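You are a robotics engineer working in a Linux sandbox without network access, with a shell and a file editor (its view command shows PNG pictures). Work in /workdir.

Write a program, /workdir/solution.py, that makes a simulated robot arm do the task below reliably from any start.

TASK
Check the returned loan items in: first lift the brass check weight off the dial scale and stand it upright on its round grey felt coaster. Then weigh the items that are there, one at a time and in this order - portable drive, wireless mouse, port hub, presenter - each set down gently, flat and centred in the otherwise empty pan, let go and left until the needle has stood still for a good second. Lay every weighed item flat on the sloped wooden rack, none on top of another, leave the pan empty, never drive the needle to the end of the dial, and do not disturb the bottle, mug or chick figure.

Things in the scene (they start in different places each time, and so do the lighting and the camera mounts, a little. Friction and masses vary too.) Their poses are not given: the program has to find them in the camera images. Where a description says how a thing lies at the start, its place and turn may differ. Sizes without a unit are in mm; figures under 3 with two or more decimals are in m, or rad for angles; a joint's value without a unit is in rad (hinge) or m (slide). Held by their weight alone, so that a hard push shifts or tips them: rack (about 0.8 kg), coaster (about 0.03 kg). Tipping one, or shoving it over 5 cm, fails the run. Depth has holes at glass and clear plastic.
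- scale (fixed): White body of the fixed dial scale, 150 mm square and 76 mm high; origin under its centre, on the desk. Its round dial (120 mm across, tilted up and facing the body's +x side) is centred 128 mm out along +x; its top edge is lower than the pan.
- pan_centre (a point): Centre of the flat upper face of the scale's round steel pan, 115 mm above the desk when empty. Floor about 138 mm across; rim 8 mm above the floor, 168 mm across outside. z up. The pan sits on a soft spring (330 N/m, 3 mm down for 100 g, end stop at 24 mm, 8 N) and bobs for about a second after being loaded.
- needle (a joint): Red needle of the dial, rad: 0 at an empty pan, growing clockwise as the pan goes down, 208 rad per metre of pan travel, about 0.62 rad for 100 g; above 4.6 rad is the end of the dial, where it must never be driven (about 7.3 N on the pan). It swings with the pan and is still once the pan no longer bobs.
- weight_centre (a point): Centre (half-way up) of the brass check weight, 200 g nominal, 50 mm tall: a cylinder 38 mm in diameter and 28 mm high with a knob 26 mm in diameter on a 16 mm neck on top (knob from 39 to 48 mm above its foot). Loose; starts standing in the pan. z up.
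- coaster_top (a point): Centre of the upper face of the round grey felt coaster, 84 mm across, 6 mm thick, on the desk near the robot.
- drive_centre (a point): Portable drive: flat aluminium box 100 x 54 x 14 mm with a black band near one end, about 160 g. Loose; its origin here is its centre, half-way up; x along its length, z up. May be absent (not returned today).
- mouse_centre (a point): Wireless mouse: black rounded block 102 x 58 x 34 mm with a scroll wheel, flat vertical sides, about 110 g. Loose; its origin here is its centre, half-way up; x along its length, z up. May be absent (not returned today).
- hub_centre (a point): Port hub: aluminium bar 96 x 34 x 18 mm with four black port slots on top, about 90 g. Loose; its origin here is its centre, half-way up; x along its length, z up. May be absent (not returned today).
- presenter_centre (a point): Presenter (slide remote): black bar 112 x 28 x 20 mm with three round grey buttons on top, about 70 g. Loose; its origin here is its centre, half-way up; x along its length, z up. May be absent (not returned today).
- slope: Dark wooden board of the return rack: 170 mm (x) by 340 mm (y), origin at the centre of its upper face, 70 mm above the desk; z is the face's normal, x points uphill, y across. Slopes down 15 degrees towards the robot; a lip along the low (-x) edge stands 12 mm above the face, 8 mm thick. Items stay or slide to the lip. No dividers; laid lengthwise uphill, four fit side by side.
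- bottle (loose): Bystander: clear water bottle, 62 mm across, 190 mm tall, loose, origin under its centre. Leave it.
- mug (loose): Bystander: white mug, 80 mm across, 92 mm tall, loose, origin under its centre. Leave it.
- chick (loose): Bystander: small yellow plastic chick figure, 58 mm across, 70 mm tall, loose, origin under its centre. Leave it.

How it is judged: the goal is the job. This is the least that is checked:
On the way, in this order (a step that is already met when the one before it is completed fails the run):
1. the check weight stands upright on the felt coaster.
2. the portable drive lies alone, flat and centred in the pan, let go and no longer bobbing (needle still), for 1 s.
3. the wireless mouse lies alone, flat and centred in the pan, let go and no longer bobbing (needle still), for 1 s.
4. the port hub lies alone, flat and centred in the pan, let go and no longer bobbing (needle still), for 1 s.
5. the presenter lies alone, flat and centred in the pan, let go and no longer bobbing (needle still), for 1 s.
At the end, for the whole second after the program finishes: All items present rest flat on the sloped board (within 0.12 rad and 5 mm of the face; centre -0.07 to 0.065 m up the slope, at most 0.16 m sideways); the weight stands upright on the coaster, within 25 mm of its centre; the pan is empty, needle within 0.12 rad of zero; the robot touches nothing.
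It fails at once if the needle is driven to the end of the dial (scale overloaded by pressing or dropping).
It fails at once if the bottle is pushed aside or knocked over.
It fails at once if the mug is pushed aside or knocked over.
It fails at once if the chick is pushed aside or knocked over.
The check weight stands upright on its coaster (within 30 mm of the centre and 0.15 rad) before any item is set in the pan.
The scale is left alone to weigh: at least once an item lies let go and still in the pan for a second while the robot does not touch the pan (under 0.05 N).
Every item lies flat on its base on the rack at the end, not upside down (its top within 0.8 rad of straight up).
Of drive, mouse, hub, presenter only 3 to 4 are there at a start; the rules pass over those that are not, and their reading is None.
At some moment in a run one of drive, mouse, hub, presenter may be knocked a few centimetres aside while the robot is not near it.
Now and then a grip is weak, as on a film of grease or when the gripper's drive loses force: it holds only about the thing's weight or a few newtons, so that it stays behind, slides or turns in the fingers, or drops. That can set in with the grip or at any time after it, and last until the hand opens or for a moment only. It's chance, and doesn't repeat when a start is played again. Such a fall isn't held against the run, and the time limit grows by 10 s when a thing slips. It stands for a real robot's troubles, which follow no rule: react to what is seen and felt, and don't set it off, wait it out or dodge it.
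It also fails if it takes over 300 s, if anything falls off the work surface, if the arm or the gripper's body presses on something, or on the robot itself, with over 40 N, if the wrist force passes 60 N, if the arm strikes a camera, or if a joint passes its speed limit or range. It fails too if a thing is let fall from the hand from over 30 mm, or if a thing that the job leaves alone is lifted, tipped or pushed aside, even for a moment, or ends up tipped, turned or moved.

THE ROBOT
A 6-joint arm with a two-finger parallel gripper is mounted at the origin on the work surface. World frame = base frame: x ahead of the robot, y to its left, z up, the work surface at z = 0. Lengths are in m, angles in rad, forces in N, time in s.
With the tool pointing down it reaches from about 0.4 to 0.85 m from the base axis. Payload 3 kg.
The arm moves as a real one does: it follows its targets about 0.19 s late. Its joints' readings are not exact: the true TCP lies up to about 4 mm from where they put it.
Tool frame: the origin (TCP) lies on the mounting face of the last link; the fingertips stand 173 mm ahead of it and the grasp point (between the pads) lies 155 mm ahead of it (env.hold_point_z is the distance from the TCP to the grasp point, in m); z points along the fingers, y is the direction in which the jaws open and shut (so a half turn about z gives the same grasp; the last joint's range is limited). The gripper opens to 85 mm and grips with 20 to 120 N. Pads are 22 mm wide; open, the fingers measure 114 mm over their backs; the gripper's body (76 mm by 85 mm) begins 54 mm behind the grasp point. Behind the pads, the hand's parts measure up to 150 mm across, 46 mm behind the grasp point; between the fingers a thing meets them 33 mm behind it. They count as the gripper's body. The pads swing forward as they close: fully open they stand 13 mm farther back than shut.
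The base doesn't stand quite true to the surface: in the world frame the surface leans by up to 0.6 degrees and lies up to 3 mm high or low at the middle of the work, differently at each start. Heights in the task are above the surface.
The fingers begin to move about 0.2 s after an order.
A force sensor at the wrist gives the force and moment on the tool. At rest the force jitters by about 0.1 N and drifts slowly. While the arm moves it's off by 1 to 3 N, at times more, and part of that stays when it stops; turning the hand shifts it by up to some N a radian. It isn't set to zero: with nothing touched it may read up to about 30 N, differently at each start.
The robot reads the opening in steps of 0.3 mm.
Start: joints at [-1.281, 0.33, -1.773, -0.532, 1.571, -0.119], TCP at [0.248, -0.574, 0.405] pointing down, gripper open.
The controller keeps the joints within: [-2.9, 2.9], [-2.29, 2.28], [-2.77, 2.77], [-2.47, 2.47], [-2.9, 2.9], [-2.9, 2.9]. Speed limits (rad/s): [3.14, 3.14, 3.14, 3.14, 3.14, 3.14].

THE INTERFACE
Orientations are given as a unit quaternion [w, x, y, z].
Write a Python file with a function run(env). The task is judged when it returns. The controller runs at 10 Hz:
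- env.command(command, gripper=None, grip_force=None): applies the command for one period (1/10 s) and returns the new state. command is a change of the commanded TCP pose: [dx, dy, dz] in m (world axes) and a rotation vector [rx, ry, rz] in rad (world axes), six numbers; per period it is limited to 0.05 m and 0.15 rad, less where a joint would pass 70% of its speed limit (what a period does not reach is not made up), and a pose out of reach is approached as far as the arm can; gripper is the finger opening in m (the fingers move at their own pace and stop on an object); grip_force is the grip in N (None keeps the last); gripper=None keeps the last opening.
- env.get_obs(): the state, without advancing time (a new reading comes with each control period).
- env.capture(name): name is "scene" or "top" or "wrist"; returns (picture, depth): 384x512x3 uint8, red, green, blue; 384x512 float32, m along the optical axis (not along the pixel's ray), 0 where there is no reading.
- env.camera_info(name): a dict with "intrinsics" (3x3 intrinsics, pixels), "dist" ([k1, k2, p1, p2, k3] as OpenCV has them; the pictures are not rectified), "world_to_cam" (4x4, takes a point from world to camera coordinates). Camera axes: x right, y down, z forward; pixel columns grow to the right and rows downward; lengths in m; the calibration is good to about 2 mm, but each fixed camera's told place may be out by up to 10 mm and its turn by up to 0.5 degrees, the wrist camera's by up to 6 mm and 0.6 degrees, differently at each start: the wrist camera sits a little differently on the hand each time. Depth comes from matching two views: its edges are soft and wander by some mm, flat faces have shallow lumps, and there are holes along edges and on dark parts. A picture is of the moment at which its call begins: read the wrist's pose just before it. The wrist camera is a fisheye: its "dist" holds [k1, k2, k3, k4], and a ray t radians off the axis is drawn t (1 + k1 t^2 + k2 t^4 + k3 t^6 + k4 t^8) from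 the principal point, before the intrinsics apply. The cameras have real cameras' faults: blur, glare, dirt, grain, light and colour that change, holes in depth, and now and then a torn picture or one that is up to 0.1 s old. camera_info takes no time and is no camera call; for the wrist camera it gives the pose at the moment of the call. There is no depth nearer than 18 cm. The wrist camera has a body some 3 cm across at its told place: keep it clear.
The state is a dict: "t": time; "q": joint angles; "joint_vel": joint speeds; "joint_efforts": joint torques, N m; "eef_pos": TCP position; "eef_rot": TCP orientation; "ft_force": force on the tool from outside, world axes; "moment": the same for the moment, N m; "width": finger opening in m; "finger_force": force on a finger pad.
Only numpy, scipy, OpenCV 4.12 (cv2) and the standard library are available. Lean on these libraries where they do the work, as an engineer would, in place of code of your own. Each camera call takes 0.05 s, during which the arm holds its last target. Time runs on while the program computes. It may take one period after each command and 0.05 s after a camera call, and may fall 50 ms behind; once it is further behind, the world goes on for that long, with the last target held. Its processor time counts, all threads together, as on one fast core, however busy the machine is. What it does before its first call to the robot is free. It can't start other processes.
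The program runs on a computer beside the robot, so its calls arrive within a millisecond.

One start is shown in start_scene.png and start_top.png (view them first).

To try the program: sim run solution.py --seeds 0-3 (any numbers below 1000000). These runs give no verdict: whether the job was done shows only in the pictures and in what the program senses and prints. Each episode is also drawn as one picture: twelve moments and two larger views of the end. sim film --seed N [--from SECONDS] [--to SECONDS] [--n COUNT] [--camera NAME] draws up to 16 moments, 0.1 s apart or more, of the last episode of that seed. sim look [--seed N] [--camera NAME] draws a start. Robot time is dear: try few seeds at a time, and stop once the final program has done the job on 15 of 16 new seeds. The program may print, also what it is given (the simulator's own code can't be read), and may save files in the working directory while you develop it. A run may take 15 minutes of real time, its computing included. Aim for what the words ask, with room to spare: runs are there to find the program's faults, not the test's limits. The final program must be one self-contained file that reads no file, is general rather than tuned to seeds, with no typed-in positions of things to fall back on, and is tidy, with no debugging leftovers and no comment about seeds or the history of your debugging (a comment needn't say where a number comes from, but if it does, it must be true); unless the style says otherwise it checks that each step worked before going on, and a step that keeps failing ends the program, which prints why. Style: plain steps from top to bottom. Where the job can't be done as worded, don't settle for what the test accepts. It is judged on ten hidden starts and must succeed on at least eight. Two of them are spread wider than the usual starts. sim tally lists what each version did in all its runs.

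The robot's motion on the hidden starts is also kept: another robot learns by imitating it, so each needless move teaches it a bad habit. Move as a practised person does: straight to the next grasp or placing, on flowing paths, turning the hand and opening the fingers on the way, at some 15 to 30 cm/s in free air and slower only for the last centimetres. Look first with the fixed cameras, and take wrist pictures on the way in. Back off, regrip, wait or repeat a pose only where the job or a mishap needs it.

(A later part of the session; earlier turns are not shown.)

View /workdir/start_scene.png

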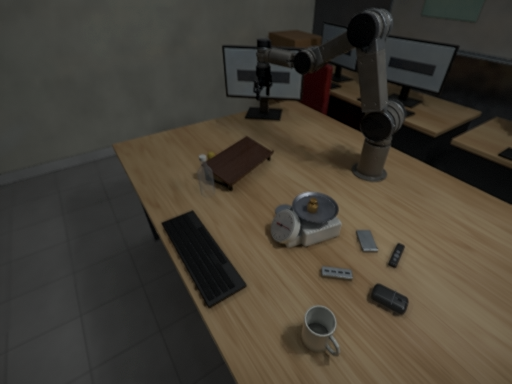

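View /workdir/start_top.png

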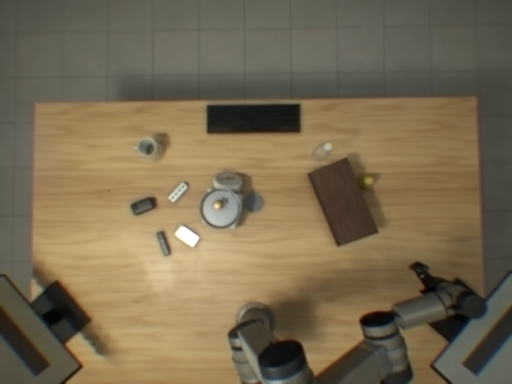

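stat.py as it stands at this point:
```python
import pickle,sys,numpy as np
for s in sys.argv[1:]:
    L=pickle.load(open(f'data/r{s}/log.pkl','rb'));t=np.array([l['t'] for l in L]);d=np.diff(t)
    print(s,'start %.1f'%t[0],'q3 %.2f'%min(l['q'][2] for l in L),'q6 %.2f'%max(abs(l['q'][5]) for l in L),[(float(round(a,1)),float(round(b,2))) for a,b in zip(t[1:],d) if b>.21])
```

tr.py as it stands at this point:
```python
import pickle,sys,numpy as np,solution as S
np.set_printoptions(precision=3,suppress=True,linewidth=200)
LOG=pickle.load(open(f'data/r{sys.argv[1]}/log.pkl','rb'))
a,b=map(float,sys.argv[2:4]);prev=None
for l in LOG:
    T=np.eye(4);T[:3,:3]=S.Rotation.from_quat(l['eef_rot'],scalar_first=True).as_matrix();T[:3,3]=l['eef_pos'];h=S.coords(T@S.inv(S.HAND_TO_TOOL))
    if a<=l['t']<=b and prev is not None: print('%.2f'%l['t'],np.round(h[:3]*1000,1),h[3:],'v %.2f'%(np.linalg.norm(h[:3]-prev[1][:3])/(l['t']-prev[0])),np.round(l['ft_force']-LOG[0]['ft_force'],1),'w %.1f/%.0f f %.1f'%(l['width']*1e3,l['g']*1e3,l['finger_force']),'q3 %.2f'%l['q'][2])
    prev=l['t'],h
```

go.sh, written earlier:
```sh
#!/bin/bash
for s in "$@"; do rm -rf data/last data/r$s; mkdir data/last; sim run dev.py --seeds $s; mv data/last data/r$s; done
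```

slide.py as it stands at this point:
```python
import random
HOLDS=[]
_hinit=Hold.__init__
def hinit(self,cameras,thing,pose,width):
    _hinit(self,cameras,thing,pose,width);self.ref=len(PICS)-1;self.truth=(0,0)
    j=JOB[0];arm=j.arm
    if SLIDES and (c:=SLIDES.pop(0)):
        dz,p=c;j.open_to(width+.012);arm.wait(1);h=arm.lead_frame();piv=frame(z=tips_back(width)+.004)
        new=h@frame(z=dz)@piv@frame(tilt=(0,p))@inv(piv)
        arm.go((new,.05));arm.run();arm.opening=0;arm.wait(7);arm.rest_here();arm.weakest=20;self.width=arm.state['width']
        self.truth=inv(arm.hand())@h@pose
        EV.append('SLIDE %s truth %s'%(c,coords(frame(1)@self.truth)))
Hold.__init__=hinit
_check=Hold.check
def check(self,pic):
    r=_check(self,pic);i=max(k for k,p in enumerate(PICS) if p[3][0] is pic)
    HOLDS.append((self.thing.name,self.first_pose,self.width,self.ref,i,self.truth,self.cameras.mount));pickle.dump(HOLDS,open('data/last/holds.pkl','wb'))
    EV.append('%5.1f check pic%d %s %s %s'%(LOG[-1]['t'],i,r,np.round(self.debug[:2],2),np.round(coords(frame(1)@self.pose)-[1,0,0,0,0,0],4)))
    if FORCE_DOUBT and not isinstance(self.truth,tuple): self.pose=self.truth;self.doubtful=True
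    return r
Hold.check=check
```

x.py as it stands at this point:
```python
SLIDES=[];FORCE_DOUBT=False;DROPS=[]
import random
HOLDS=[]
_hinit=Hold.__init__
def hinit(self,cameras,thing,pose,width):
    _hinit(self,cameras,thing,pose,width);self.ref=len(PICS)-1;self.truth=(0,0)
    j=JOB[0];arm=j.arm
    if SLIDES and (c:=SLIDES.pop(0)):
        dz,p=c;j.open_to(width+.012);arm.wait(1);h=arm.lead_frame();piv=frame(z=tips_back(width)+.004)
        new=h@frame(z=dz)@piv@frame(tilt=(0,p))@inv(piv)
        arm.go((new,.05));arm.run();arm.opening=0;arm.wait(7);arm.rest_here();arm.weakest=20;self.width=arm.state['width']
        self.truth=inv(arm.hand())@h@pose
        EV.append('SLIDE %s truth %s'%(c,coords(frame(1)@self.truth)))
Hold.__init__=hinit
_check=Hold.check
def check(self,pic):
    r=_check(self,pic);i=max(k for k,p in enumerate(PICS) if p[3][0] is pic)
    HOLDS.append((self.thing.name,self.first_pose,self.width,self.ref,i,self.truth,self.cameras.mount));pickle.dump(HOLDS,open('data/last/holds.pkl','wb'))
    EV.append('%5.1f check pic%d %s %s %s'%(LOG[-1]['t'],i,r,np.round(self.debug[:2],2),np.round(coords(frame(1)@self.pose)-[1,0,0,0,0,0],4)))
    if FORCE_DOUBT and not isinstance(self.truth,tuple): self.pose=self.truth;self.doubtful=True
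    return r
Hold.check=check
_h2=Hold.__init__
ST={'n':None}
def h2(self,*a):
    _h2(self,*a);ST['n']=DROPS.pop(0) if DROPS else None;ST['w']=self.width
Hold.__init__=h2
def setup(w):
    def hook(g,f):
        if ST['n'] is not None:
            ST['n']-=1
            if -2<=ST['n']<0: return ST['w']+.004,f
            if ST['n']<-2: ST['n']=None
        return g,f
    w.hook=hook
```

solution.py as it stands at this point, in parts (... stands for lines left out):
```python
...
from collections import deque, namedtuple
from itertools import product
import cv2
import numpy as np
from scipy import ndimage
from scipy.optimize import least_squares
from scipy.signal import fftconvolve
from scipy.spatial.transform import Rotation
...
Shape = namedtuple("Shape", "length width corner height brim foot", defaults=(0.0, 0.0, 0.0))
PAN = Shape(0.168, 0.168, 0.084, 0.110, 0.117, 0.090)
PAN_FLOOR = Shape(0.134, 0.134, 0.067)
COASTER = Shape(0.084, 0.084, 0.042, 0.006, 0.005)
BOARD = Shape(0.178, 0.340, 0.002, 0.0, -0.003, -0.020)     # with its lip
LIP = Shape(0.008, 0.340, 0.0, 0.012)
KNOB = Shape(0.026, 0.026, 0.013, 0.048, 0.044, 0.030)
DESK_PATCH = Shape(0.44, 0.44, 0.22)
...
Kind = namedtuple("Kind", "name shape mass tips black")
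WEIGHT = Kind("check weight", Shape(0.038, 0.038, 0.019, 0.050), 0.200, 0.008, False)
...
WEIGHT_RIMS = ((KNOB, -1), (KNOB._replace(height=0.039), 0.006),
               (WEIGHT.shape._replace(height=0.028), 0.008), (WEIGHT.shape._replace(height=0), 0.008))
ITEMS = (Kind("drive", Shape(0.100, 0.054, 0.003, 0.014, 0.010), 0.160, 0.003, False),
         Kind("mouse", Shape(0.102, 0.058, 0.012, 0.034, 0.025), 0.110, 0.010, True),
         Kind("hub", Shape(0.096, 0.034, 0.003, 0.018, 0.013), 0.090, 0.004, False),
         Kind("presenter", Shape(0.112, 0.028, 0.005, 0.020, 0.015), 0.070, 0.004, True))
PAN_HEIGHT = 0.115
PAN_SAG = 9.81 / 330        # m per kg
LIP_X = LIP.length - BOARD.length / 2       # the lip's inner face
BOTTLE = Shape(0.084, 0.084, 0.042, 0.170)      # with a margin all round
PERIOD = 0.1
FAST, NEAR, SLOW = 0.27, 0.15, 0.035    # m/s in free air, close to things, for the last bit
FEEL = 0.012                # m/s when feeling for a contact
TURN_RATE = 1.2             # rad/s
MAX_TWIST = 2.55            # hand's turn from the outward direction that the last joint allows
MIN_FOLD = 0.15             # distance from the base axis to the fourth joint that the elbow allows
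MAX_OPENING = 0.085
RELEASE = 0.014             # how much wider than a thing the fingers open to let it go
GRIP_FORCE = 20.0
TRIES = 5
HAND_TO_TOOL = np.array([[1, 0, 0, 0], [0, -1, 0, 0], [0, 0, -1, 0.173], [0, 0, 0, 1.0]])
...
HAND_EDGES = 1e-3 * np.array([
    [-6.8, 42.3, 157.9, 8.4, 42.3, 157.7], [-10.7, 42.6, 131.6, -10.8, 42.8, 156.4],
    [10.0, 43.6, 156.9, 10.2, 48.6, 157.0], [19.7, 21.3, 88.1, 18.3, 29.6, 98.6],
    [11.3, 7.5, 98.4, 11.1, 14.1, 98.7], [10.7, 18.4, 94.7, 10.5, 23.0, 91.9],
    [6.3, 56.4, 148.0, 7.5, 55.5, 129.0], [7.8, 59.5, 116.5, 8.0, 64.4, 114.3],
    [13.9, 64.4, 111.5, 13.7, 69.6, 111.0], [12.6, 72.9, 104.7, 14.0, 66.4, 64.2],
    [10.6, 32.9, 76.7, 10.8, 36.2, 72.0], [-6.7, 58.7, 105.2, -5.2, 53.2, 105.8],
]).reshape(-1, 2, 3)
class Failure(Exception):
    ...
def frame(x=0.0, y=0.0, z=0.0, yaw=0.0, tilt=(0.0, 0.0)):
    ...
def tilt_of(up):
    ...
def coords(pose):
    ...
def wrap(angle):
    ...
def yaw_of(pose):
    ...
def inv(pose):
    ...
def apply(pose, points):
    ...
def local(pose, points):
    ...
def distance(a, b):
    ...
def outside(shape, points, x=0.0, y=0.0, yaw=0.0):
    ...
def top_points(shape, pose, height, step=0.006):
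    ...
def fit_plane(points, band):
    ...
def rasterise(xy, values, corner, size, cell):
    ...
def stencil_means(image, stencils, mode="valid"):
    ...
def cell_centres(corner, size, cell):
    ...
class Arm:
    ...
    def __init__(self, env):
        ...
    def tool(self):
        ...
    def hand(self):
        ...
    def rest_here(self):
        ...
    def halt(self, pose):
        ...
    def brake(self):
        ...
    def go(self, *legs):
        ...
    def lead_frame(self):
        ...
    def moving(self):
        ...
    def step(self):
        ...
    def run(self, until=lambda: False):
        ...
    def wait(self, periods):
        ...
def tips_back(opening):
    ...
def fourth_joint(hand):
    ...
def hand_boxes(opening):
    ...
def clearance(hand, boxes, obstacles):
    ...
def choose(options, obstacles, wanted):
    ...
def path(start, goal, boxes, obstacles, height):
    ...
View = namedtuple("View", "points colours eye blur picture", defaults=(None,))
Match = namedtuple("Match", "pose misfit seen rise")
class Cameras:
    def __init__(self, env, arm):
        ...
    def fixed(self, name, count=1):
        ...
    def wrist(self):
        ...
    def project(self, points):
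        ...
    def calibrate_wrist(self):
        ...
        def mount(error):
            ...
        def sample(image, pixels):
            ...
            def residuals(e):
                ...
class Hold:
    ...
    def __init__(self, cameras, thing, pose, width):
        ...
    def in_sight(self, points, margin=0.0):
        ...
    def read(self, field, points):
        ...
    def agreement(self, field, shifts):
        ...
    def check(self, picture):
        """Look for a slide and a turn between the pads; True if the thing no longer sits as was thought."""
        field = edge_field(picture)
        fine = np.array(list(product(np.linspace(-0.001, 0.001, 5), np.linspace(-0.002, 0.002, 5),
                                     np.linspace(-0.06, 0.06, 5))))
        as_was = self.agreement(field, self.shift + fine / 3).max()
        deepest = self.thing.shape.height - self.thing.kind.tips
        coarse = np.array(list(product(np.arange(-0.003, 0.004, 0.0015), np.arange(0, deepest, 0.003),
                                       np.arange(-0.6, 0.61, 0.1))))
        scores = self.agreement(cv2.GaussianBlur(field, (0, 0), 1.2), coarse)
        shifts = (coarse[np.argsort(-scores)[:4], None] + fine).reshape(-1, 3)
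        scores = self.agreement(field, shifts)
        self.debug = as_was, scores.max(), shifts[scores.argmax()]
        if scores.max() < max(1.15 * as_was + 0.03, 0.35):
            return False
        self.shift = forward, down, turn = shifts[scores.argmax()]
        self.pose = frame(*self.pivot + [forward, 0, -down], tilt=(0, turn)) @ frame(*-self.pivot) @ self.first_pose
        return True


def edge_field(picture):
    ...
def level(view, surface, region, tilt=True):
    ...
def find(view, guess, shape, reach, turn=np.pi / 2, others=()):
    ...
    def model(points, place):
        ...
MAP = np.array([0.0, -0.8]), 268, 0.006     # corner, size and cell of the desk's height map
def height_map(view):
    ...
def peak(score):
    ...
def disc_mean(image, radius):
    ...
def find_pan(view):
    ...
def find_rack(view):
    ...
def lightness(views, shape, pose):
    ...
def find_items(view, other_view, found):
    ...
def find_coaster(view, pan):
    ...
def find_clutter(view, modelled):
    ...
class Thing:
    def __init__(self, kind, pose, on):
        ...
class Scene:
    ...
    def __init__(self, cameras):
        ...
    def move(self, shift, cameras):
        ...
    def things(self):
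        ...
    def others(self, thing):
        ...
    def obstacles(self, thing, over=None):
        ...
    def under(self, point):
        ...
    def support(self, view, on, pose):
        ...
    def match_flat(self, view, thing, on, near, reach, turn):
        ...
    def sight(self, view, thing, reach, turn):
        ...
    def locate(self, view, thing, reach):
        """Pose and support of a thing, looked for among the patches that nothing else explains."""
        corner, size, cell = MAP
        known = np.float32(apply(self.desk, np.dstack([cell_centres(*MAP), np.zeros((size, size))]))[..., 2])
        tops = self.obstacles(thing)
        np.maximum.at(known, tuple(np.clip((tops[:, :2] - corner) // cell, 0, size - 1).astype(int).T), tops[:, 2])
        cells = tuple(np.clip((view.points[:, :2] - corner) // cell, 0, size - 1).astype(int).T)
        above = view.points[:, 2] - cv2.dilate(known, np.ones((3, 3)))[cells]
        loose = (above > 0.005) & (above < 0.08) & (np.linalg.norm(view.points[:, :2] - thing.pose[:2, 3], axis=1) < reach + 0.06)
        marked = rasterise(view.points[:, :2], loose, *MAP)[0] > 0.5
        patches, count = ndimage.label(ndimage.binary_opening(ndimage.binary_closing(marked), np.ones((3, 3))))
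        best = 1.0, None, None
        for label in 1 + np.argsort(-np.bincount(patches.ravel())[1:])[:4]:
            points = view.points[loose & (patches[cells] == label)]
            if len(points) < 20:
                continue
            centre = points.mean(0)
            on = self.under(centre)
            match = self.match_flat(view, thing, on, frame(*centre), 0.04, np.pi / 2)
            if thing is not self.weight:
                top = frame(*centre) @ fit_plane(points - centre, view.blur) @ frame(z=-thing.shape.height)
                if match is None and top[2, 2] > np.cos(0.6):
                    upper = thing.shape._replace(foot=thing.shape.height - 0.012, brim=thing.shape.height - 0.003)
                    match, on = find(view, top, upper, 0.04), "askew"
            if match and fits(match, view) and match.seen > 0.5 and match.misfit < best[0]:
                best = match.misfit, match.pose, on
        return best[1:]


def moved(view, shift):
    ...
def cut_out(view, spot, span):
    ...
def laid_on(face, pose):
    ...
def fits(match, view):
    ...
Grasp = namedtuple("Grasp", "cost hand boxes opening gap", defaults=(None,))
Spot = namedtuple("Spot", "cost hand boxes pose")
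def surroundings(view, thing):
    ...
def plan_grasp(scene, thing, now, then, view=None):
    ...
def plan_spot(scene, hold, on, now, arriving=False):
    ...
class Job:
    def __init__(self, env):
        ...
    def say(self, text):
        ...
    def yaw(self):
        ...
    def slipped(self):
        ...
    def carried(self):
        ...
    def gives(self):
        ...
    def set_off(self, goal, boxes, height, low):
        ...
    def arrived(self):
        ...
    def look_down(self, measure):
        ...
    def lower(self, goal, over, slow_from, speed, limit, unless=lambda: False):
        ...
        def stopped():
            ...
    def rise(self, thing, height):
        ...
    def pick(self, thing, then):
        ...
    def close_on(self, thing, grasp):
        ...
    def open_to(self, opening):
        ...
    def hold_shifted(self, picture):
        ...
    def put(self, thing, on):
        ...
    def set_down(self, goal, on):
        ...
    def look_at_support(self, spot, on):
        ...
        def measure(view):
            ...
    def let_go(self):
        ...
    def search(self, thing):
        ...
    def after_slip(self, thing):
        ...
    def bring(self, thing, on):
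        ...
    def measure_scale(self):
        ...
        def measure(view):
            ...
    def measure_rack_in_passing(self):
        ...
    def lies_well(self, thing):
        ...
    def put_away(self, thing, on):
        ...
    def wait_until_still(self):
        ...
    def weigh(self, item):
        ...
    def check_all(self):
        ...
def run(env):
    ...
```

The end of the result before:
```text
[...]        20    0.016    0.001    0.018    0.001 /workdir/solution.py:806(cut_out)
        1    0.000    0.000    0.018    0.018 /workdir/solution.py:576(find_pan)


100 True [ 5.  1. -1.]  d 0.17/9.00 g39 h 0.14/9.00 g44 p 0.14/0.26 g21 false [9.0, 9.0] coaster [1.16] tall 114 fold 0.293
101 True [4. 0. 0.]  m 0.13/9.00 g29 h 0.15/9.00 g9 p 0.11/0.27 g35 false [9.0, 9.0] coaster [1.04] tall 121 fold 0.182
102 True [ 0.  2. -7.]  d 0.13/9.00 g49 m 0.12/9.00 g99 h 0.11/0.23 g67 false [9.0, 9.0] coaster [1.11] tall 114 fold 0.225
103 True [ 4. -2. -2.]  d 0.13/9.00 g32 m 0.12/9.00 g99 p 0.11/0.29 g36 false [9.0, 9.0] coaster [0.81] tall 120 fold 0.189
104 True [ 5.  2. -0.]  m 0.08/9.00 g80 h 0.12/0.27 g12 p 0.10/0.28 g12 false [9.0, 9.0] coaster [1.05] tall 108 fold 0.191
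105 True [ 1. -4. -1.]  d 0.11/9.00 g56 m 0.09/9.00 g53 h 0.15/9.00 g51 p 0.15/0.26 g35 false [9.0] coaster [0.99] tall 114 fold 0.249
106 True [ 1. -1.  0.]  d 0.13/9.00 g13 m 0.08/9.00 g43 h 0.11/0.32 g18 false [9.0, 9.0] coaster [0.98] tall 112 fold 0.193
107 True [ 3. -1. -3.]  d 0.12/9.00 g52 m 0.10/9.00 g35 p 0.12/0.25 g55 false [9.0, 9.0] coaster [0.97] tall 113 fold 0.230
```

```bash
cd /workdir && python3 - <<'E'
s=open('solution.py').read()
s=s.replace("        self.debug = as_was, scores.max(), shifts[scores.argmax()]\n","")
s=s.replace("        patches, count = ndimage.label","        patches, _ = ndimage.label")
s=s.replace("""        loose = (above > 0.005) & (above < 0.08) & (np.linalg.norm(view.points[:, :2] - thing.pose[:2, 3], axis=1) < reach + 0.06)
""","""        away = np.linalg.norm(view.points[:, :2] - thing.pose[:2, 3], axis=1)
        loose = (above > 0.005) & (above < 0.08) & (away < reach + 0.06)
""")
open('solution.py','w').write(s)
s=open('slide.py').read().replace("np.round(self.debug[:2],2)","''")
open('slide.py','w').write(s)
E
mk(){ echo "$1" > x.py; cat slide.py drop.py >> x.py; python3 mkdev.py x.py; }; mk "SLIDES=[];FORCE_DOUBT=False;DROPS=[]"; ./go.sh 102 109; python3 stat.py 102 109
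```

```text
seed 102: ran (58.55 s, 0.8 s of it while the program computed)
  peaks (forces smoothed over 0.04 s; joint_speed as a share of its limit): {'wrist_N': 6.05, 'joint_speed': 0.34}
  printed:
      0.0 s  found: drive, mouse, hub
     10.4 s  the check weight is on the coaster
     19.0 s  the drive is weighed
     25.4 s  the drive is on the rack
     36.1 s  the mouse is weighed
     42.3 s  the mouse is on the rack
     51.2 s  the hub is weighed
     57.0 s  the hub is on the rack
     57.1 s  done
seed 102 drawn, picture: /workdir/pics/film_60_102.png
1 run
seed 109: ran (78.93 s, 0.48 s of it while the program computed)
  peaks (forces smoothed over 0.04 s; joint_speed as a share of its limit): {'wrist_N': 5.01, 'joint_speed': 0.28}
  printed:
      0.0 s  found: drive, mouse, hub, presenter
      9.4 s  the check weight is on the coaster
     19.5 s  the drive is weighed
     25.6 s  the drive is on the rack
     35.1 s  the mouse is weighed
     41.1 s  the mouse is on the rack
     50.5 s  the hub is weighed
     56.3 s  the hub is on the rack
     67.6 s  the presenter is weighed
     69.5 s  the grip on the presenter has given
     77.2 s  the presenter is on the rack
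     77.4 s  done
seed 109 drawn, picture: /workdir/pics/film_61_109.png
1 run
102 start 1.2 q3 -2.67 q6 1.46 []
109 start 0.8 q3 -2.65 q6 1.04 []
```

View /workdir/pics/film_60_102.png

View /workdir/pics/film_61_109.png

```bash
cd /workdir && head -40 data/r102/ev.txt; awk '$1>56' data/r109/ev.txt; python3 tr.py 109 67 78
```

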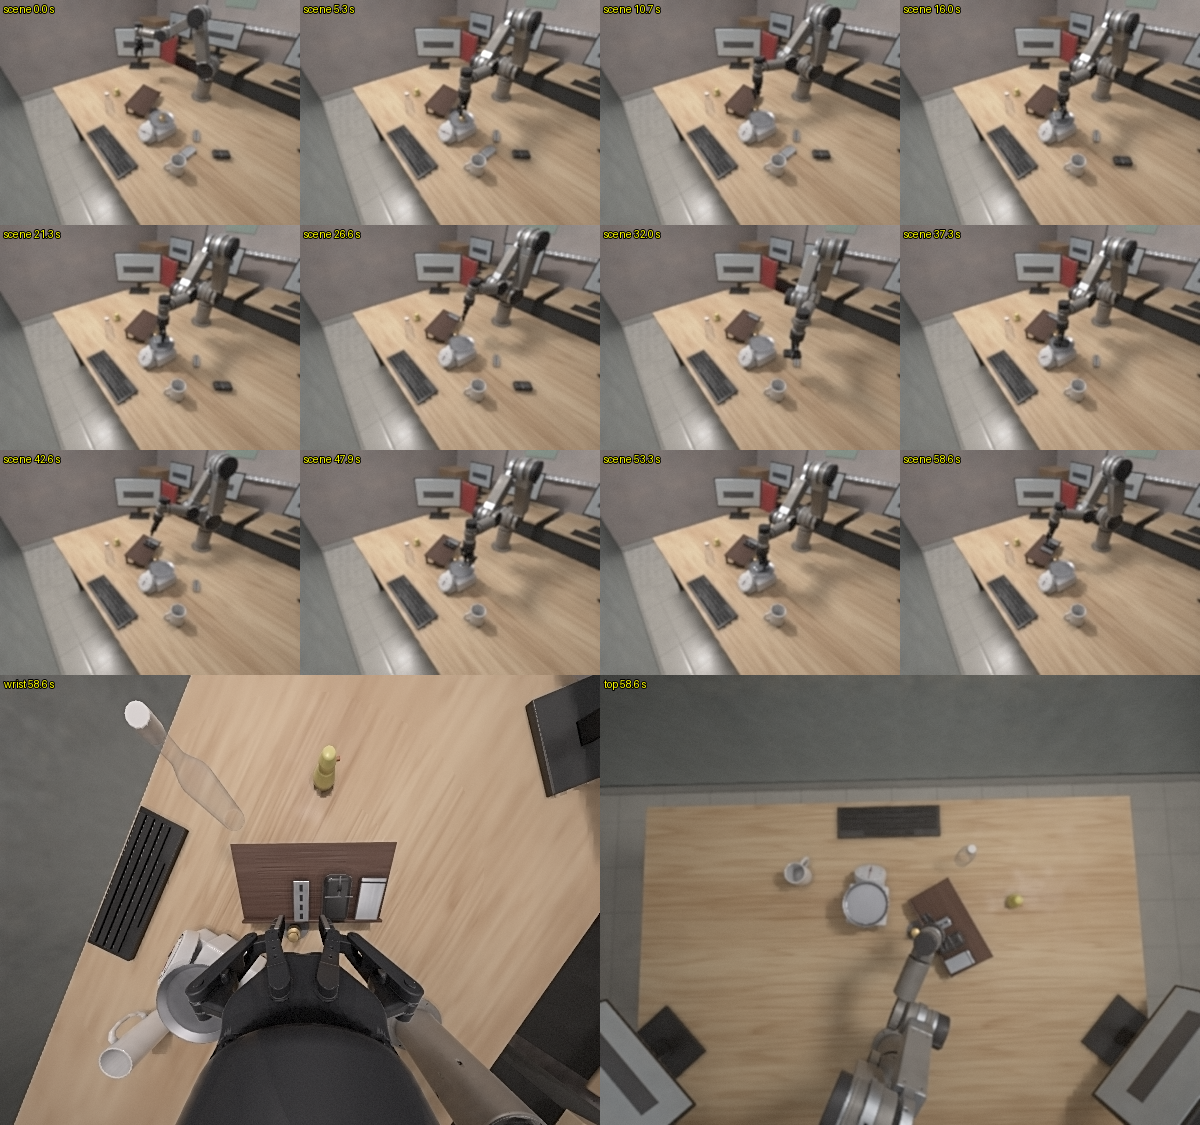

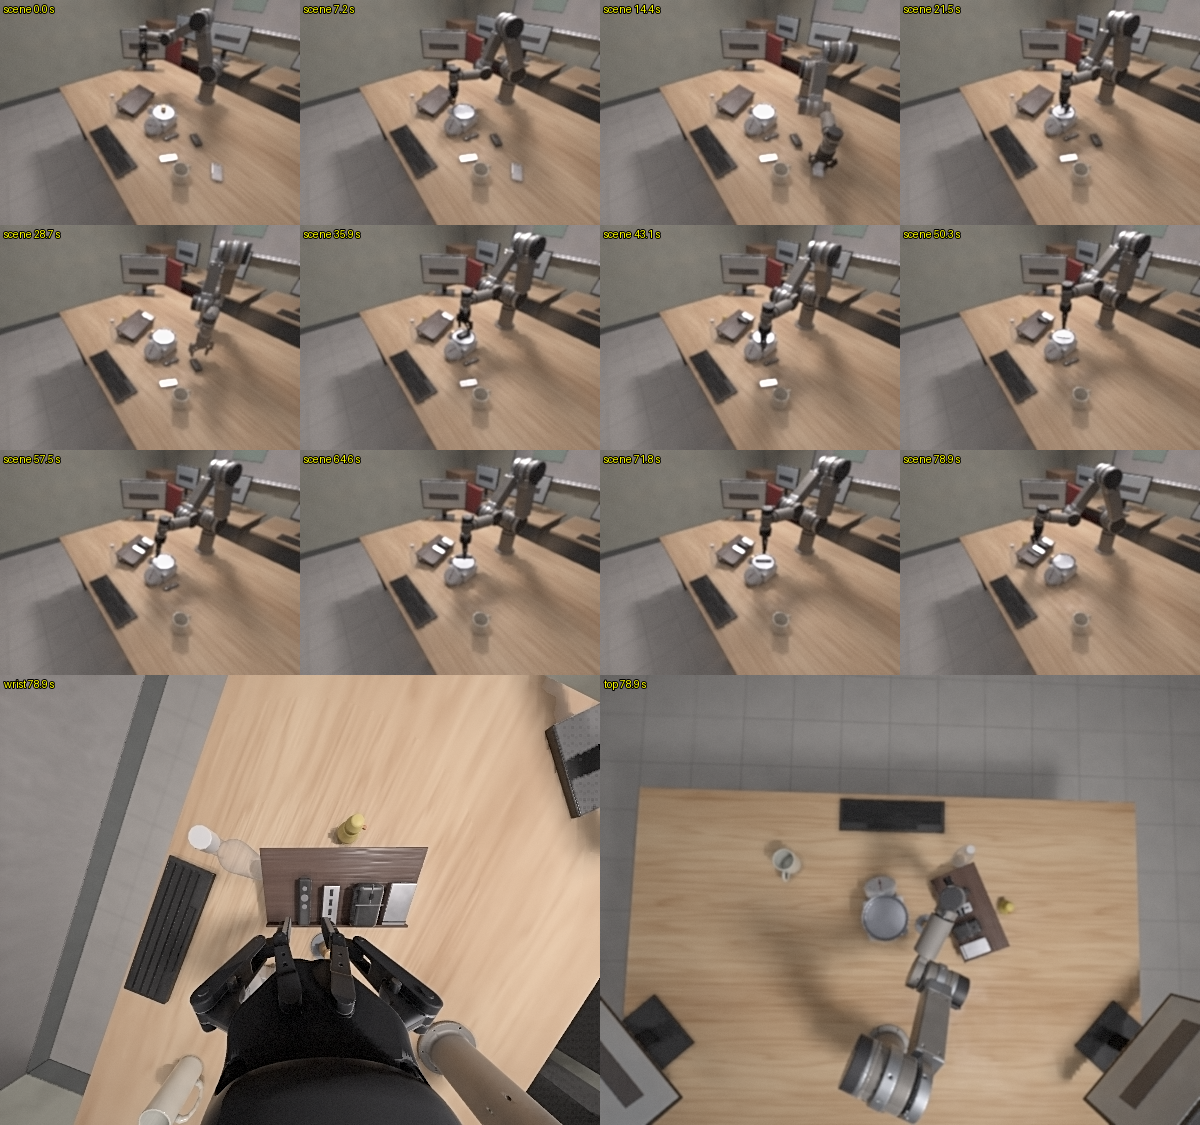

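```text
  0.0 ## found: drive, mouse, hub
  0.0 choose Grasp cost 0.35 gap 19.9 [ 0.564  0.101  0.115 -1.162 -0.     0.   ]
  3.0 pic6 find 178x340 d=[ -3.1 -10.   -0.5] mis 0.16 seen 0.99 rise 0.0 z 64.3
  3.3 pic7 find 178x340 d=[ -4.2 -10.8  -0.6] mis 0.13 seen 0.99 rise -0.0 z 63.7
  3.5 pic8 find 178x340 d=[ -4.4 -11.4  -1. ] mis 0.11 seen 0.99 rise 0.0 z 63.3
  4.5 pic9 find 168x168 d=[-15.7  -1.4   0. ] mis 0.16 seen 0.90 rise -0.6 z -2.1
  4.6 pic10 find 168x168 d=[-15.2  -1.4  -0. ] mis 0.16 seen 0.90 rise -0.6 z -2.0
  4.6 pic10 find 26x26 d=[ 6.4 -1.7 -0. ] mis 0.08 seen 1.00 rise 1.8 z 107.3
  4.6 choose Grasp cost 0.00 gap 26.1 [ 0.556  0.096  0.114 -1.162  0.011  0.004]
  6.3 choose Spot cost 0.84 gap 21.0 [ 0.438 -0.078  0.011 -1.162  0.01   0.004]
  7.1 check pic12 False  [-0.0003  0.     -0.0071  0.     -0.      0.0014]
  8.0 pic13 find 84x84 d=[  6.6 -10.7   0. ] mis 0.11 seen 0.73 rise -0.0 z -2.8
  8.1 pic14 find 84x84 d=[ 6.5 -9.9  0. ] mis 0.12 seen 0.72 rise -0.1 z -2.6
  8.2 check pic14 False  [-0.0003  0.     -0.0071  0.     -0.      0.0014]
  8.2 choose Spot cost 0.84 gap 9.7 [ 0.445 -0.088  0.012 -1.162  0.011  0.002]
  9.4 pic15 find 100x54 d=[-1.5 -0.1  1.9] mis 0.18 seen 1.00 rise -1.6 z 0.4
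 10.4 pic16 find 26x26 d=[-0.4 -0.   0. ] mis 0.10 seen 1.00 rise 1.4 z 3.5
 10.4 ## the check weight is on the coaster
 10.4 choose Grasp cost 0.71 gap 46.4 [ 0.545  0.324 -0.001 -0.028  0.009  0.007]
 12.4 pic17 find 100x54 d=[-0.1 -3.3  0.6] mis 0.08 seen 1.00 rise -0.1 z -0.0
 12.6 pic18 find 100x54 d=[ 0.4 -3.3  0.5] mis 0.07 seen 1.00 rise -0.0 z 0.0
 12.6 choose Grasp cost 0.35 gap 11.3 [ 0.545  0.321 -0.001 -0.019  0.009  0.007]
 14.1 choose Spot cost 0.00 gap 1000.0 [ 0.558  0.089  0.107 -0.552  0.01   0.004]
 14.8 check pic20 False  [ 0.0003  0.      0.0008  0.     -0.      0.0008]
 15.8 check pic21 False  [ 0.0003  0.      0.0008  0.     -0.      0.0008]
 15.8 choose Spot cost 0.00 gap 1000.0 [ 0.558  0.089  0.107 -0.552  0.01   0.004]
 19.0 pic28 find 100x54 d=[ 0.9 -0.2 -0.1] mis 0.09 seen 0.99 rise 0.0 z 108.1
 19.0 ## the drive is weighed
 19.0 choose Grasp cost 0.16 gap 18.5 [ 0.559  0.088  0.107 -0.554  0.011  0.004]
 20.6 choose Spot cost 0.36 gap 1000.0 [ 0.354 -0.293  0.068 -1.087 -0.218 -0.119]
 22.1 check pic30 False  [-0.0009  0.      0.0009  0.     -0.      0.0007]
 23.1 pic31 find 178x340 d=[3.7 1.3 0.2] mis 0.09 seen 0.64 rise 0.0 z 65.6
 23.2 pic32 find 178x340 d=[ 4.4  1.4 -0.2] mis 0.07 seen 0.62 rise -0.0 z 66.0
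 23.4 check pic32 False  [-0.0009  0.      0.0009  0.     -0.      0.0007]
 23.4 choose Spot cost 0.21 gap 1000.0 [ 0.357 -0.295  0.069 -1.091 -0.217 -0.121]
 24.5 pic33 find 102x58 d=[ 6.6 47.1 -1. ] mis 0.13 seen 0.91 rise -0.4 z 2.3
 25.4 pic34 find 100x54 d=[-22.6   1.3  -0.6] mis 0.09 seen 0.91 rise -0.1 z 63.7
 25.4 ## the drive is on the rack
 25.4 choose Grasp cost 0.22 gap 1000.0 [ 0.448  0.489  0.007 -0.749  0.009  0.004]
 28.8 pic35 find 102x58 d=[1.6 1.4 1.4] mis 0.08 seen 0.89 rise -0.4 z 0.8
 56.3 pic70 find 96x34 d=[-8.   0.2 -0.1] mis 0.13 seen 0.91 rise 0.2 z 63.6
 56.3 ## the hub is on the rack
 56.3 choose Grasp cost 3.02 gap 2.2 [ 0.531  0.162  0.004 -0.218 -0.121  0.022]
 58.4 pic71 find 112x28 d=[ 2.6 -0.5  2.7] mis 0.08 seen 0.94 rise 0.3 z -0.5
 58.5 pic72 find 112x28 d=[ 2.  -0.8  3. ] mis 0.07 seen 0.98 rise 0.3 z -0.4
 58.5 choose Grasp cost 2.86 gap 1.8 [ 0.533  0.161  0.005 -0.166 -0.122  0.019]
 62.5 choose Spot cost 0.00 gap 1000.0 [ 0.492  0.022  0.117 -0.665 -0.004 -0.003]
 63.2 check pic74 False  [ 0.0007  0.     -0.0046  0.     -0.     -0.0007]
 64.4 check pic75 False  [ 0.0007  0.     -0.0046  0.     -0.     -0.0007]
 64.4 choose Spot cost 0.00 gap 1000.0 [ 0.492  0.022  0.117 -0.665 -0.004 -0.003]
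 67.6 pic82 find 112x28 d=[ 0.8  1.  -0.1] mis 0.06 seen 0.89 rise 0.5 z 113.3
 67.6 ## the presenter is weighed
 67.6 choose Grasp cost 0.15 gap 30.4 [ 0.494  0.022  0.117 -0.667 -0.005 -0.003]
 69.3 choose Spot cost 4.65 gap 6.8 [ 0.585 -0.243  0.073 -1.166 -0.242 -0.109]
 69.5 ## the grip on the presenter has given
 70.3 choose Grasp cost 0.15 gap 30.4 [ 0.494  0.022  0.117 -0.667 -0.005 -0.003]
 71.4 pic84 find 112x28 d=[ 0.1  0.7 -0.2] mis 0.08 seen 0.96 rise 0.3 z 113.1
 71.6 pic85 find 112x28 d=[-0.4  0.9  0.2] mis 0.06 seen 0.96 rise 0.4 z 113.1
 71.6 choose Grasp cost 0.16 gap 29.6 [ 0.494  0.023  0.116 -0.664 -0.005 -0.003]
 73.1 choose Spot cost 4.65 gap 6.8 [ 0.585 -0.243  0.072 -1.166 -0.242 -0.11 ]
 74.0 check pic87 False  [ 0.0002  0.     -0.0034  0.     -0.      0.0004]
 74.9 pic88 find 178x340 d=[-0.5 -0.  -0. ] mis 0.13 seen 0.62 rise 0.1 z 71.7
 75.1 pic89 find 178x340 d=[-0.1  0.   0. ] mis 0.13 seen 0.62 rise 0.1 z 72.0
 75.1 pic89 find 100x54 d=[-0.  -0.1  0.1] mis 0.24 seen 0.99 rise 0.1 z 63.0
 75.1 pic89 find 102x58 d=[-0.3 -0.6  0.5] mis 0.14 seen 0.99 rise -0.4 z 64.0
 75.1 pic89 find 96x34 d=[ 0.5 -1.1  1.2] mis 0.13 seen 0.92 rise 0.3 z 63.6
 75.2 check pic89 False  [ 0.0002  0.     -0.0034  0.     -0.      0.0004]
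 75.2 choose Spot cost 4.44 gap 4.5 [ 0.582 -0.244  0.072 -1.166 -0.243 -0.11 ]
 77.2 pic90 find 112x28 d=[-8.4  0.4 -0.6] mis 0.08 seen 0.85 rise 0.5 z 65.6
 77.2 ## the presenter is on the rack
 77.4 pic91 find 100x54 d=[ 0.4  0.5 -0.9] mis 0.20 seen 0.99 rise 0.0 z 63.0
 77.4 pic92 find 102x58 d=[ 0.2  0.4 -0.4] mis 0.12 seen 0.98 rise -0.5 z 64.0
 77.4 pic93 find 96x34 d=[ 0.4  0.3 -0. ] mis 0.10 seen 0.82 rise 0.3 z 63.5
 77.4 pic94 find 112x28 d=[ 0.  -0.1  0.4] mis 0.10 seen 0.90 rise 0.3 z 65.5
 77.4 ## done
67.08 [492.2  21.6 197.5] [-0.667 -0.005 -0.002] v 0.00 [ 0.3 -0.4 -0. ] w 42.1/42 f 0.0 q3 -2.25
67.22 [492.4  21.6 197.8] [-0.667 -0.005 -0.003] v 0.00 [ 0.4 -0.6  0.1] w 42.1/42 f 0.0 q3 -2.25
67.38 [492.4  21.6 197.9] [-0.667 -0.005 -0.003] v 0.00 [ 0.4 -0.4  0.1] w 42.1/42 f 0.0 q3 -2.25
67.47 [492.4  21.6 197.9] [-0.667 -0.005 -0.003] v 0.00 [ 0.5 -0.4  0.1] w 42.1/42 f 0.0 q3 -2.25
67.62 [492.5  21.6 197.9] [-0.667 -0.005 -0.003] v 0.00 [ 0.5 -0.4  0.2] w 42.1/42 f 0.0 q3 -2.25
67.78 [492.5  21.6 197.9] [-0.667 -0.005 -0.003] v 0.00 [ 0.4 -0.5  0. ] w 42.1/52 f 0.0 q3 -2.25
67.88 [492.6  21.6 198. ] [-0.667 -0.005 -0.003] v 0.00 [-0.3 -0.3 -0.3] w 42.1/52 f 0.0 q3 -2.25
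67.97 [495.5  21.5 196.6] [-0.667 -0.005 -0.012] v 0.03 [ 0.9 -0.7  1.6] w 51.9/52 f 0.0 q3 -2.25
68.08 [495.5  21.5 187.2] [-0.667 -0.005 -0.01 ] v 0.09 [ 0.6 -1.2  0.5] w 52.1/52 f 0.0 q3 -2.27
68.17 [496.   21.5 175.4] [-0.667 -0.005 -0.01 ] v 0.12 [ 0.8 -0.9  1. ] w 52.1/52 f 0.0 q3 -2.28
68.28 [496.4  21.4 162. ] [-0.667 -0.005 -0.009] v 0.13 [-0.1  0.3  0.5] w 52.1/52 f 0.0 q3 -2.30
68.38 [496.6  21.4 149.3] [-0.667 -0.005 -0.009] v 0.13 [ 0.2 -0.4  0.6] w 52.1/52 f 0.0 q3 -2.31
68.47 [496.6  21.4 138.7] [-0.667 -0.005 -0.009] v 0.11 [ 0.4  0.4 -0.3] w 52.1/52 f 0.0 q3 -2.33
68.58 [496.6  21.4 130.8] [-0.667 -0.005 -0.009] v 0.08 [-0.1 -0.5  0.2] w 52.1/52 f 0.0 q3 -2.33
68.67 [495.9  21.5 124.9] [-0.667 -0.004 -0.008] v 0.06 [ 0.5 -0.3  0.2] w 52.1/52 f 0.0 q3 -2.34
68.78 [495.1  21.6 120.9] [-0.667 -0.004 -0.006] v 0.04 [ 0.2 -0.4  0.2] w 52.1/52 f 0.0 q3 -2.34
68.88 [494.7  21.6 118.7] [-0.667 -0.004 -0.005] v 0.02 [ 0.2 -0.4  0.3] w 52.1/0 f 0.0 q3 -2.35
68.97 [494.4  21.6 117.6] [-0.667 -0.004 -0.004] v 0.01 [ 0.5 -0.6  0.3] w 52.1/0 f 0.0 q3 -2.35
69.08 [494.2  21.7 117.2] [-0.667 -0.004 -0.004] v 0.01 [ 0.5 -0.3  0.4] w 38.7/0 f 0.0 q3 -2.35
69.17 [494.1  21.7 116.9] [-0.667 -0.004 -0.003] v 0.00 [ 0.2 -0.4  0.6] w 27.3/0 f 24.9 q3 -2.35
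69.28 [494.1  21.7 116.8] [-0.667 -0.004 -0.003] v 0.00 [ 0.6 -0.4  0.7] w 27.3/0 f 24.9 q3 -2.35
69.42 [494.   21.7 116.8] [-0.667 -0.004 -0.003] v 0.00 [ 0.3 -0.4  0.7] w 27.9/0 f 6.2 q3 -2.35
69.53 [494.   21.7 116.8] [-0.667 -0.004 -0.003] v 0.00 [ 0.2 -0.4  0.7] w 27.9/0 f 2.3 q3 -2.35
69.62 [493.1  21.8 116.9] [-0.667 -0.004 -0.   ] v 0.01 [ 0.3 -0.3  0.3] w 27.9/0 f 2.2 q3 -2.35
69.72 [492.9  21.8 117.5] [-0.667 -0.004 -0.   ] v 0.01 [ 0.1 -0.4  0.5] w 27.9/0 f 2.2 q3 -2.35
69.83 [492.9  21.8 117.7] [-0.667 -0.004 -0.   ] v 0.00 [ 0.4 -0.4  0.1] w 27.9/0 f 2.2 q3 -2.35
69.92 [492.9  21.8 117.7] [-0.667 -0.004 -0.   ] v 0.00 [ 0.1 -0.2  0.4] w 27.9/0 f 2.2 q3 -2.35
70.03 [492.9  21.8 117.7] [-0.667 -0.004 -0.   ] v 0.00 [ 0.2 -0.2  0.1] w 27.9/0 f 2.2 q3 -2.35
70.12 [493.4  21.7 118.2] [-0.667 -0.004 -0.003] v 0.01 [ 0.1 -0.2  0. ] w 27.9/42 f 2.2 q3 -2.35
70.22 [494.   21.7 118.5] [-0.667 -0.004 -0.005] v 0.01 [ 0.7 -0.1  0.2] w 27.9/42 f 2.1 q3 -2.35
70.33 [494.   21.7 117.8] [-0.667 -0.004 -0.004] v 0.01 [ 0.3 -0.6  0.4] w 40.8/42 f 0.0 q3 -2.35
70.42 [493.9  21.7 117.5] [-0.667 -0.004 -0.004] v 0.00 [ 0.6 -0.6  0.6] w 42.1/42 f 0.0 q3 -2.35
70.53 [493.9  21.7 117.5] [-0.667 -0.004 -0.003] v 0.00 [ 0.8 -0.7 -0.1] w 42.1/42 f 0.0 q3 -2.35
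70.62 [491.8  21.9 119.9] [-0.667 -0.003  0.003] v 0.03 [ 0.4 -0.2 -0.7] w 42.1/42 f 0.0 q3 -2.35
70.72 [492.4  21.8 128.8] [-0.667 -0.003  0.002] v 0.09 [ 0.3 -0.5 -0.4] w 42.1/52 f 0.0 q3 -2.34
70.83 [492.7  21.8 141.7] [-0.667 -0.003  0.002] v 0.13 [ 0.5 -0.2  0.3] w 42.1/52 f 0.0 q3 -2.32
70.92 [493.1  21.8 158.8] [-0.667 -0.003  0.002] v 0.17 [ 0.4 -0.1  0.9] w 51.9/52 f 0.0 q3 -2.30
71.03 [493.6  21.7 179.2] [-0.667 -0.003  0.001] v 0.20 [ 1.1  0.4 -0. ] w 52.1/52 f 0.0 q3 -2.27
71.12 [493.9  22.2 200.6] [-0.666 -0.003  0.001] v 0.21 [ 0.2 -0.8  1.4] w 52.1/52 f 0.0 q3 -2.24
71.22 [493.7  22.4 217.8] [-0.665 -0.004  0.   ] v 0.17 [ 0.4 -0.9 -0. ] w 52.1/52 f 0.0 q3 -2.21
71.33 [493.4  22.5 227.1] [-0.665 -0.004 -0.   ] v 0.09 [ 0.5 -0.4  1.4] w 52.1/52 f 0.0 q3 -2.19
71.42 [493.2  22.6 228.3] [-0.665 -0.004 -0.   ] v 0.01 [ 0.5 -0.7  0.6] w 52.1/52 f 0.0 q3 -2.19
71.58 [495.5  22.3 222.2] [-0.665 -0.005 -0.01 ] v 0.04 [ 0.4 -1.   0.9] w 52.1/52 f 0.0 q3 -2.21
71.72 [495.6  22.3 207.7] [-0.665 -0.004 -0.009] v 0.10 [ 0.1 -0.8  0.4] w 52.1/52 f 0.0 q3 -2.23
71.83 [496.   22.3 196.8] [-0.665 -0.005 -0.009] v 0.11 [ 1.1 -1.1  0.2] w 52.1/52 f 0.0 q3 -2.25
71.92 [496.3  22.3 183.5] [-0.665 -0.005 -0.009] v 0.13 [ 0.5 -0.8  0.9] w 52.1/52 f 0.0 q3 -2.27
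72.03 [496.6  22.2 169.1] [-0.665 -0.005 -0.009] v 0.14 [-0.1 -0.6  0.1] w 52.1/52 f 0.0 q3 -2.29
72.12 [496.8  22.2 155.4] [-0.665 -0.005 -0.009] v 0.14 [ 0.2 -1.1  1. ] w 52.1/52 f 0.0 q3 -2.31
72.22 [496.8  22.2 143.5] [-0.665 -0.004 -0.009] v 0.12 [ 0. -0. -0.] w 52.1/52 f 0.0 q3 -2.32
72.33 [496.8  22.2 134.2] [-0.665 -0.004 -0.009] v 0.09 [-0.2  0.7 -0.3] w 52.1/52 f 0.0 q3 -2.33
72.42 [496.5  22.  127.5] [-0.665 -0.006 -0.008] v 0.07 [ 0.3 -2.   0.4] w 52.1/52 f 0.0 q3 -2.34
72.53 [495.6  22.6 122.4] [-0.664 -0.006 -0.006] v 0.05 [-0.1 -0.4 -0. ] w 52.1/52 f 0.0 q3 -2.34
72.62 [495.   22.8 119.3] [-0.662 -0.005 -0.005] v 0.03 [ 0.4 -0.7  0.1] w 52.1/52 f 0.0 q3 -2.35
72.72 [494.6  22.8 117.7] [-0.662 -0.005 -0.004] v 0.02 [ 0.3 -0.8  0.4] w 52.1/0 f 0.0 q3 -2.35
72.83 [494.4  22.8 117. ] [-0.662 -0.005 -0.003] v 0.01 [ 0.3 -0.4  0.5] w 52.1/0 f 0.0 q3 -2.35
72.92 [494.2  22.9 116.7] [-0.662 -0.005 -0.003] v 0.00 [ 0.1 -0.6  0.2] w 38.7/0 f 0.0 q3 -2.35
73.03 [494.2  22.9 116.5] [-0.662 -0.005 -0.003] v 0.00 [ 0.3 -0.6  1. ] w 27.3/0 f 24.9 q3 -2.35
73.12 [494.2  22.9 116.5] [-0.662 -0.005 -0.003] v 0.00 [ 0.1 -0.6  0.5] w 27.3/0 f 24.9 q3 -2.35
73.28 [494.2  22.9 116.5] [-0.662 -0.005 -0.003] v 0.00 [ 0.2 -0.3  0.4] w 27.3/0 f 24.9 q3 -2.35
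73.38 [494.1  22.9 116.7] [-0.662 -0.005 -0.003] v 0.00 [ 1.2 -1.   0.7] w 27.3/0 f 24.9 q3 -2.35
73.47 [491.5  23.1 119. ] [-0.662 -0.005  0.004] v 0.03 [ 0.3 -0.3 -1.2] w 27.3/0 f 24.8 q3 -2.35
73.58 [491.1  23.2 126.3] [-0.662 -0.005  0.005] v 0.07 [ 0.   0.  -0.9] w 27.3/0 f 24.8 q3 -2.34
73.67 [492.9  20.9 135.9] [-0.664 -0.01   0.002] v 0.10 [-0.   1.2 -0.3] w 27.3/0 f 24.8 q3 -2.33
73.78 [496.7  11.5 145.3] [-0.683 -0.019 -0.004] v 0.14 [-0.8  1.1 -0.3] w 27.3/0 f 24.8 q3 -2.31
73.88 [503.3  -5.4 153.7] [-0.72  -0.036 -0.014] v 0.20 [ 0.7  0.7 -0.3] w 27.3/0 f 24.8 q3 -2.30
73.97 [510.8 -27.4 161.5] [-0.767 -0.057 -0.027] v 0.24 [1.  0.5 0.5] w 27.3/0 f 24.8 q3 -2.28
74.12 [520.9 -59.8 166.6] [-0.836 -0.088 -0.04 ] v 0.23 [ 0.1  0.4 -0.2] w 27.3/0 f 24.8 q3 -2.25
74.22 [528.1 -80.6 169. ] [-0.881 -0.108 -0.05 ] v 0.22 [ 0.1  0.1 -0.2] w 27.3/0 f 24.8 q3 -2.23
74.33 [ 536.  -104.   171.3] [-0.93  -0.131 -0.06 ] v 0.25 [-0.3 -0.3 -0.7] w 27.3/0 f 24.8 q3 -2.21
74.42 [ 544.2 -128.6  174. ] [-0.982 -0.155 -0.071] v 0.26 [ 0.3  0.4 -0.7] w 27.3/0 f 24.8 q3 -2.18
74.53 [ 552.4 -153.6  176.7] [-1.035 -0.18  -0.082] v 0.26 [ 1.5 -0.3 -0.8] w 27.3/0 f 24.8 q3 -2.15
74.62 [ 559.9 -176.5  177.6] [-1.082 -0.203 -0.092] v 0.24 [ 0.4  0.1 -0.3] w 27.3/0 f 24.8 q3 -2.12
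74.72 [ 566.1 -195.4  175.3] [-1.12 -0.22 -0.1 ] v 0.20 [0.4 0.7 0.5] w 27.3/0 f 24.8 q3 -2.10
74.83 [ 570.8 -209.4  169. ] [-1.145 -0.232 -0.105] v 0.16 [ 0.2  0.9 -0.2] w 27.3/0 f 24.8 q3 -2.08
74.92 [ 573.9 -218.3  158.5] [-1.158 -0.238 -0.107] v 0.14 [ 0.5 -0.4 -0.4] w 27.3/0 f 24.8 q3 -2.08
75.08 [ 576.6 -225.7  141.1] [-1.167 -0.241 -0.108] v 0.13 [ 0.4 -0.  -0.7] w 27.3/0 f 24.8 q3 -2.07
75.22 [ 578.3 -229.7  128.1] [-1.172 -0.242 -0.108] v 0.09 [ 0.6 -0.1 -1.3] w 27.3/0 f 24.8 q3 -2.06
75.33 [ 579.2 -231.6  121.1] [-1.17  -0.243 -0.109] v 0.07 [ 0.4 -0.  -0.7] w 27.3/0 f 24.8 q3 -2.06
75.42 [ 579.7 -233.5  113.9] [-1.169 -0.244 -0.109] v 0.08 [ 0.2  1.1 -1.1] w 27.3/0 f 24.8 q3 -2.06
75.53 [ 579.9 -235.6  106.7] [-1.168 -0.244 -0.108] v 0.08 [ 0.9  0.6 -0.9] w 27.3/0 f 24.8 q3 -2.05
75.62 [ 580.1 -237.8   99.2] [-1.167 -0.245 -0.108] v 0.08 [ 0.   0.4 -0.4] w 27.3/0 f 24.8 q3 -2.05
75.72 [ 580.3 -240.1   91.4] [-1.167 -0.245 -0.108] v 0.08 [-0.   0.7 -0.5] w 27.3/0 f 24.8 q3 -2.05
75.83 [ 580.6 -242.    84.2] [-1.167 -0.246 -0.108] v 0.07 [-0.1  0.2 -1.4] w 27.3/0 f 24.3 q3 -2.04
75.92 [ 581.1 -242.9   79.1] [-1.167 -0.244 -0.108] v 0.05 [ 0.3  0.4 -1.5] w 27.3/0 f 24.3 q3 -2.04
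76.03 [ 581.5 -243.6   75.9] [-1.166 -0.244 -0.109] v 0.03 [ 0.4  0.2 -1. ] w 27.3/0 f 24.3 q3 -2.04
76.12 [ 581.8 -244.1   73.8] [-1.166 -0.243 -0.109] v 0.02 [ 0.2  0.5 -1. ] w 27.3/0 f 24.3 q3 -2.03
76.22 [ 581.9 -244.3   72.7] [-1.166 -0.243 -0.109] v 0.01 [ 0.2  0.7 -1.1] w 27.3/42 f 24.3 q3 -2.03
76.33 [ 582.  -244.4   72.2] [-1.166 -0.243 -0.109] v 0.00 [ 0.   0.8 -0.6] w 27.3/42 f 24.3 q3 -2.03
76.42 [ 582.1 -244.5   72.2] [-1.166 -0.243 -0.11 ] v 0.00 [0.2 0.5 0.3] w 40.5/42 f 0.0 q3 -2.03
76.53 [ 582.1 -244.5   72.1] [-1.166 -0.243 -0.11 ] v 0.00 [ 0.1  0.5 -0. ] w 42.1/42 f 0.0 q3 -2.03
76.62 [ 582.3 -244.6   72.9] [-1.166 -0.244 -0.111] v 0.01 [ 0.9  0.4 -1.7] w 42.1/42 f 0.0 q3 -2.03
76.72 [ 583.1 -245.    80.8] [-1.167 -0.246 -0.114] v 0.08 [ 0.8  0.1 -0.4] w 42.1/42 f 0.0 q3 -2.03
76.83 [ 581.1 -244.    91.6] [-1.167 -0.245 -0.113] v 0.11 [ 0.3  0.1 -1. ] w 42.1/42 f 0.0 q3 -2.04
76.92 [ 579.3 -241.3  106.9] [-1.169 -0.244 -0.113] v 0.16 [-0.1  0.1  0.2] w 42.1/42 f 0.0 q3 -2.05
77.03 [ 577.7 -237.1  124.6] [-1.169 -0.244 -0.114] v 0.18 [0.4 1.4 0.1] w 42.1/42 f 0.0 q3 -2.06
77.12 [ 576.1 -232.7  141.8] [-1.169 -0.243 -0.115] v 0.18 [ 0.3  1.1 -0. ] w 42.1/42 f 0.0 q3 -2.07
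77.22 [ 574.6 -228.9  156.2] [-1.169 -0.242 -0.116] v 0.15 [1.  1.4 0.5] w 42.1/42 f 0.0 q3 -2.07
77.38 [ 572.7 -224.3  169.1] [-1.169 -0.241 -0.115] v 0.09 [0.2 0.4 0.5] w 42.1/42 f 0.0 q3 -2.07
```

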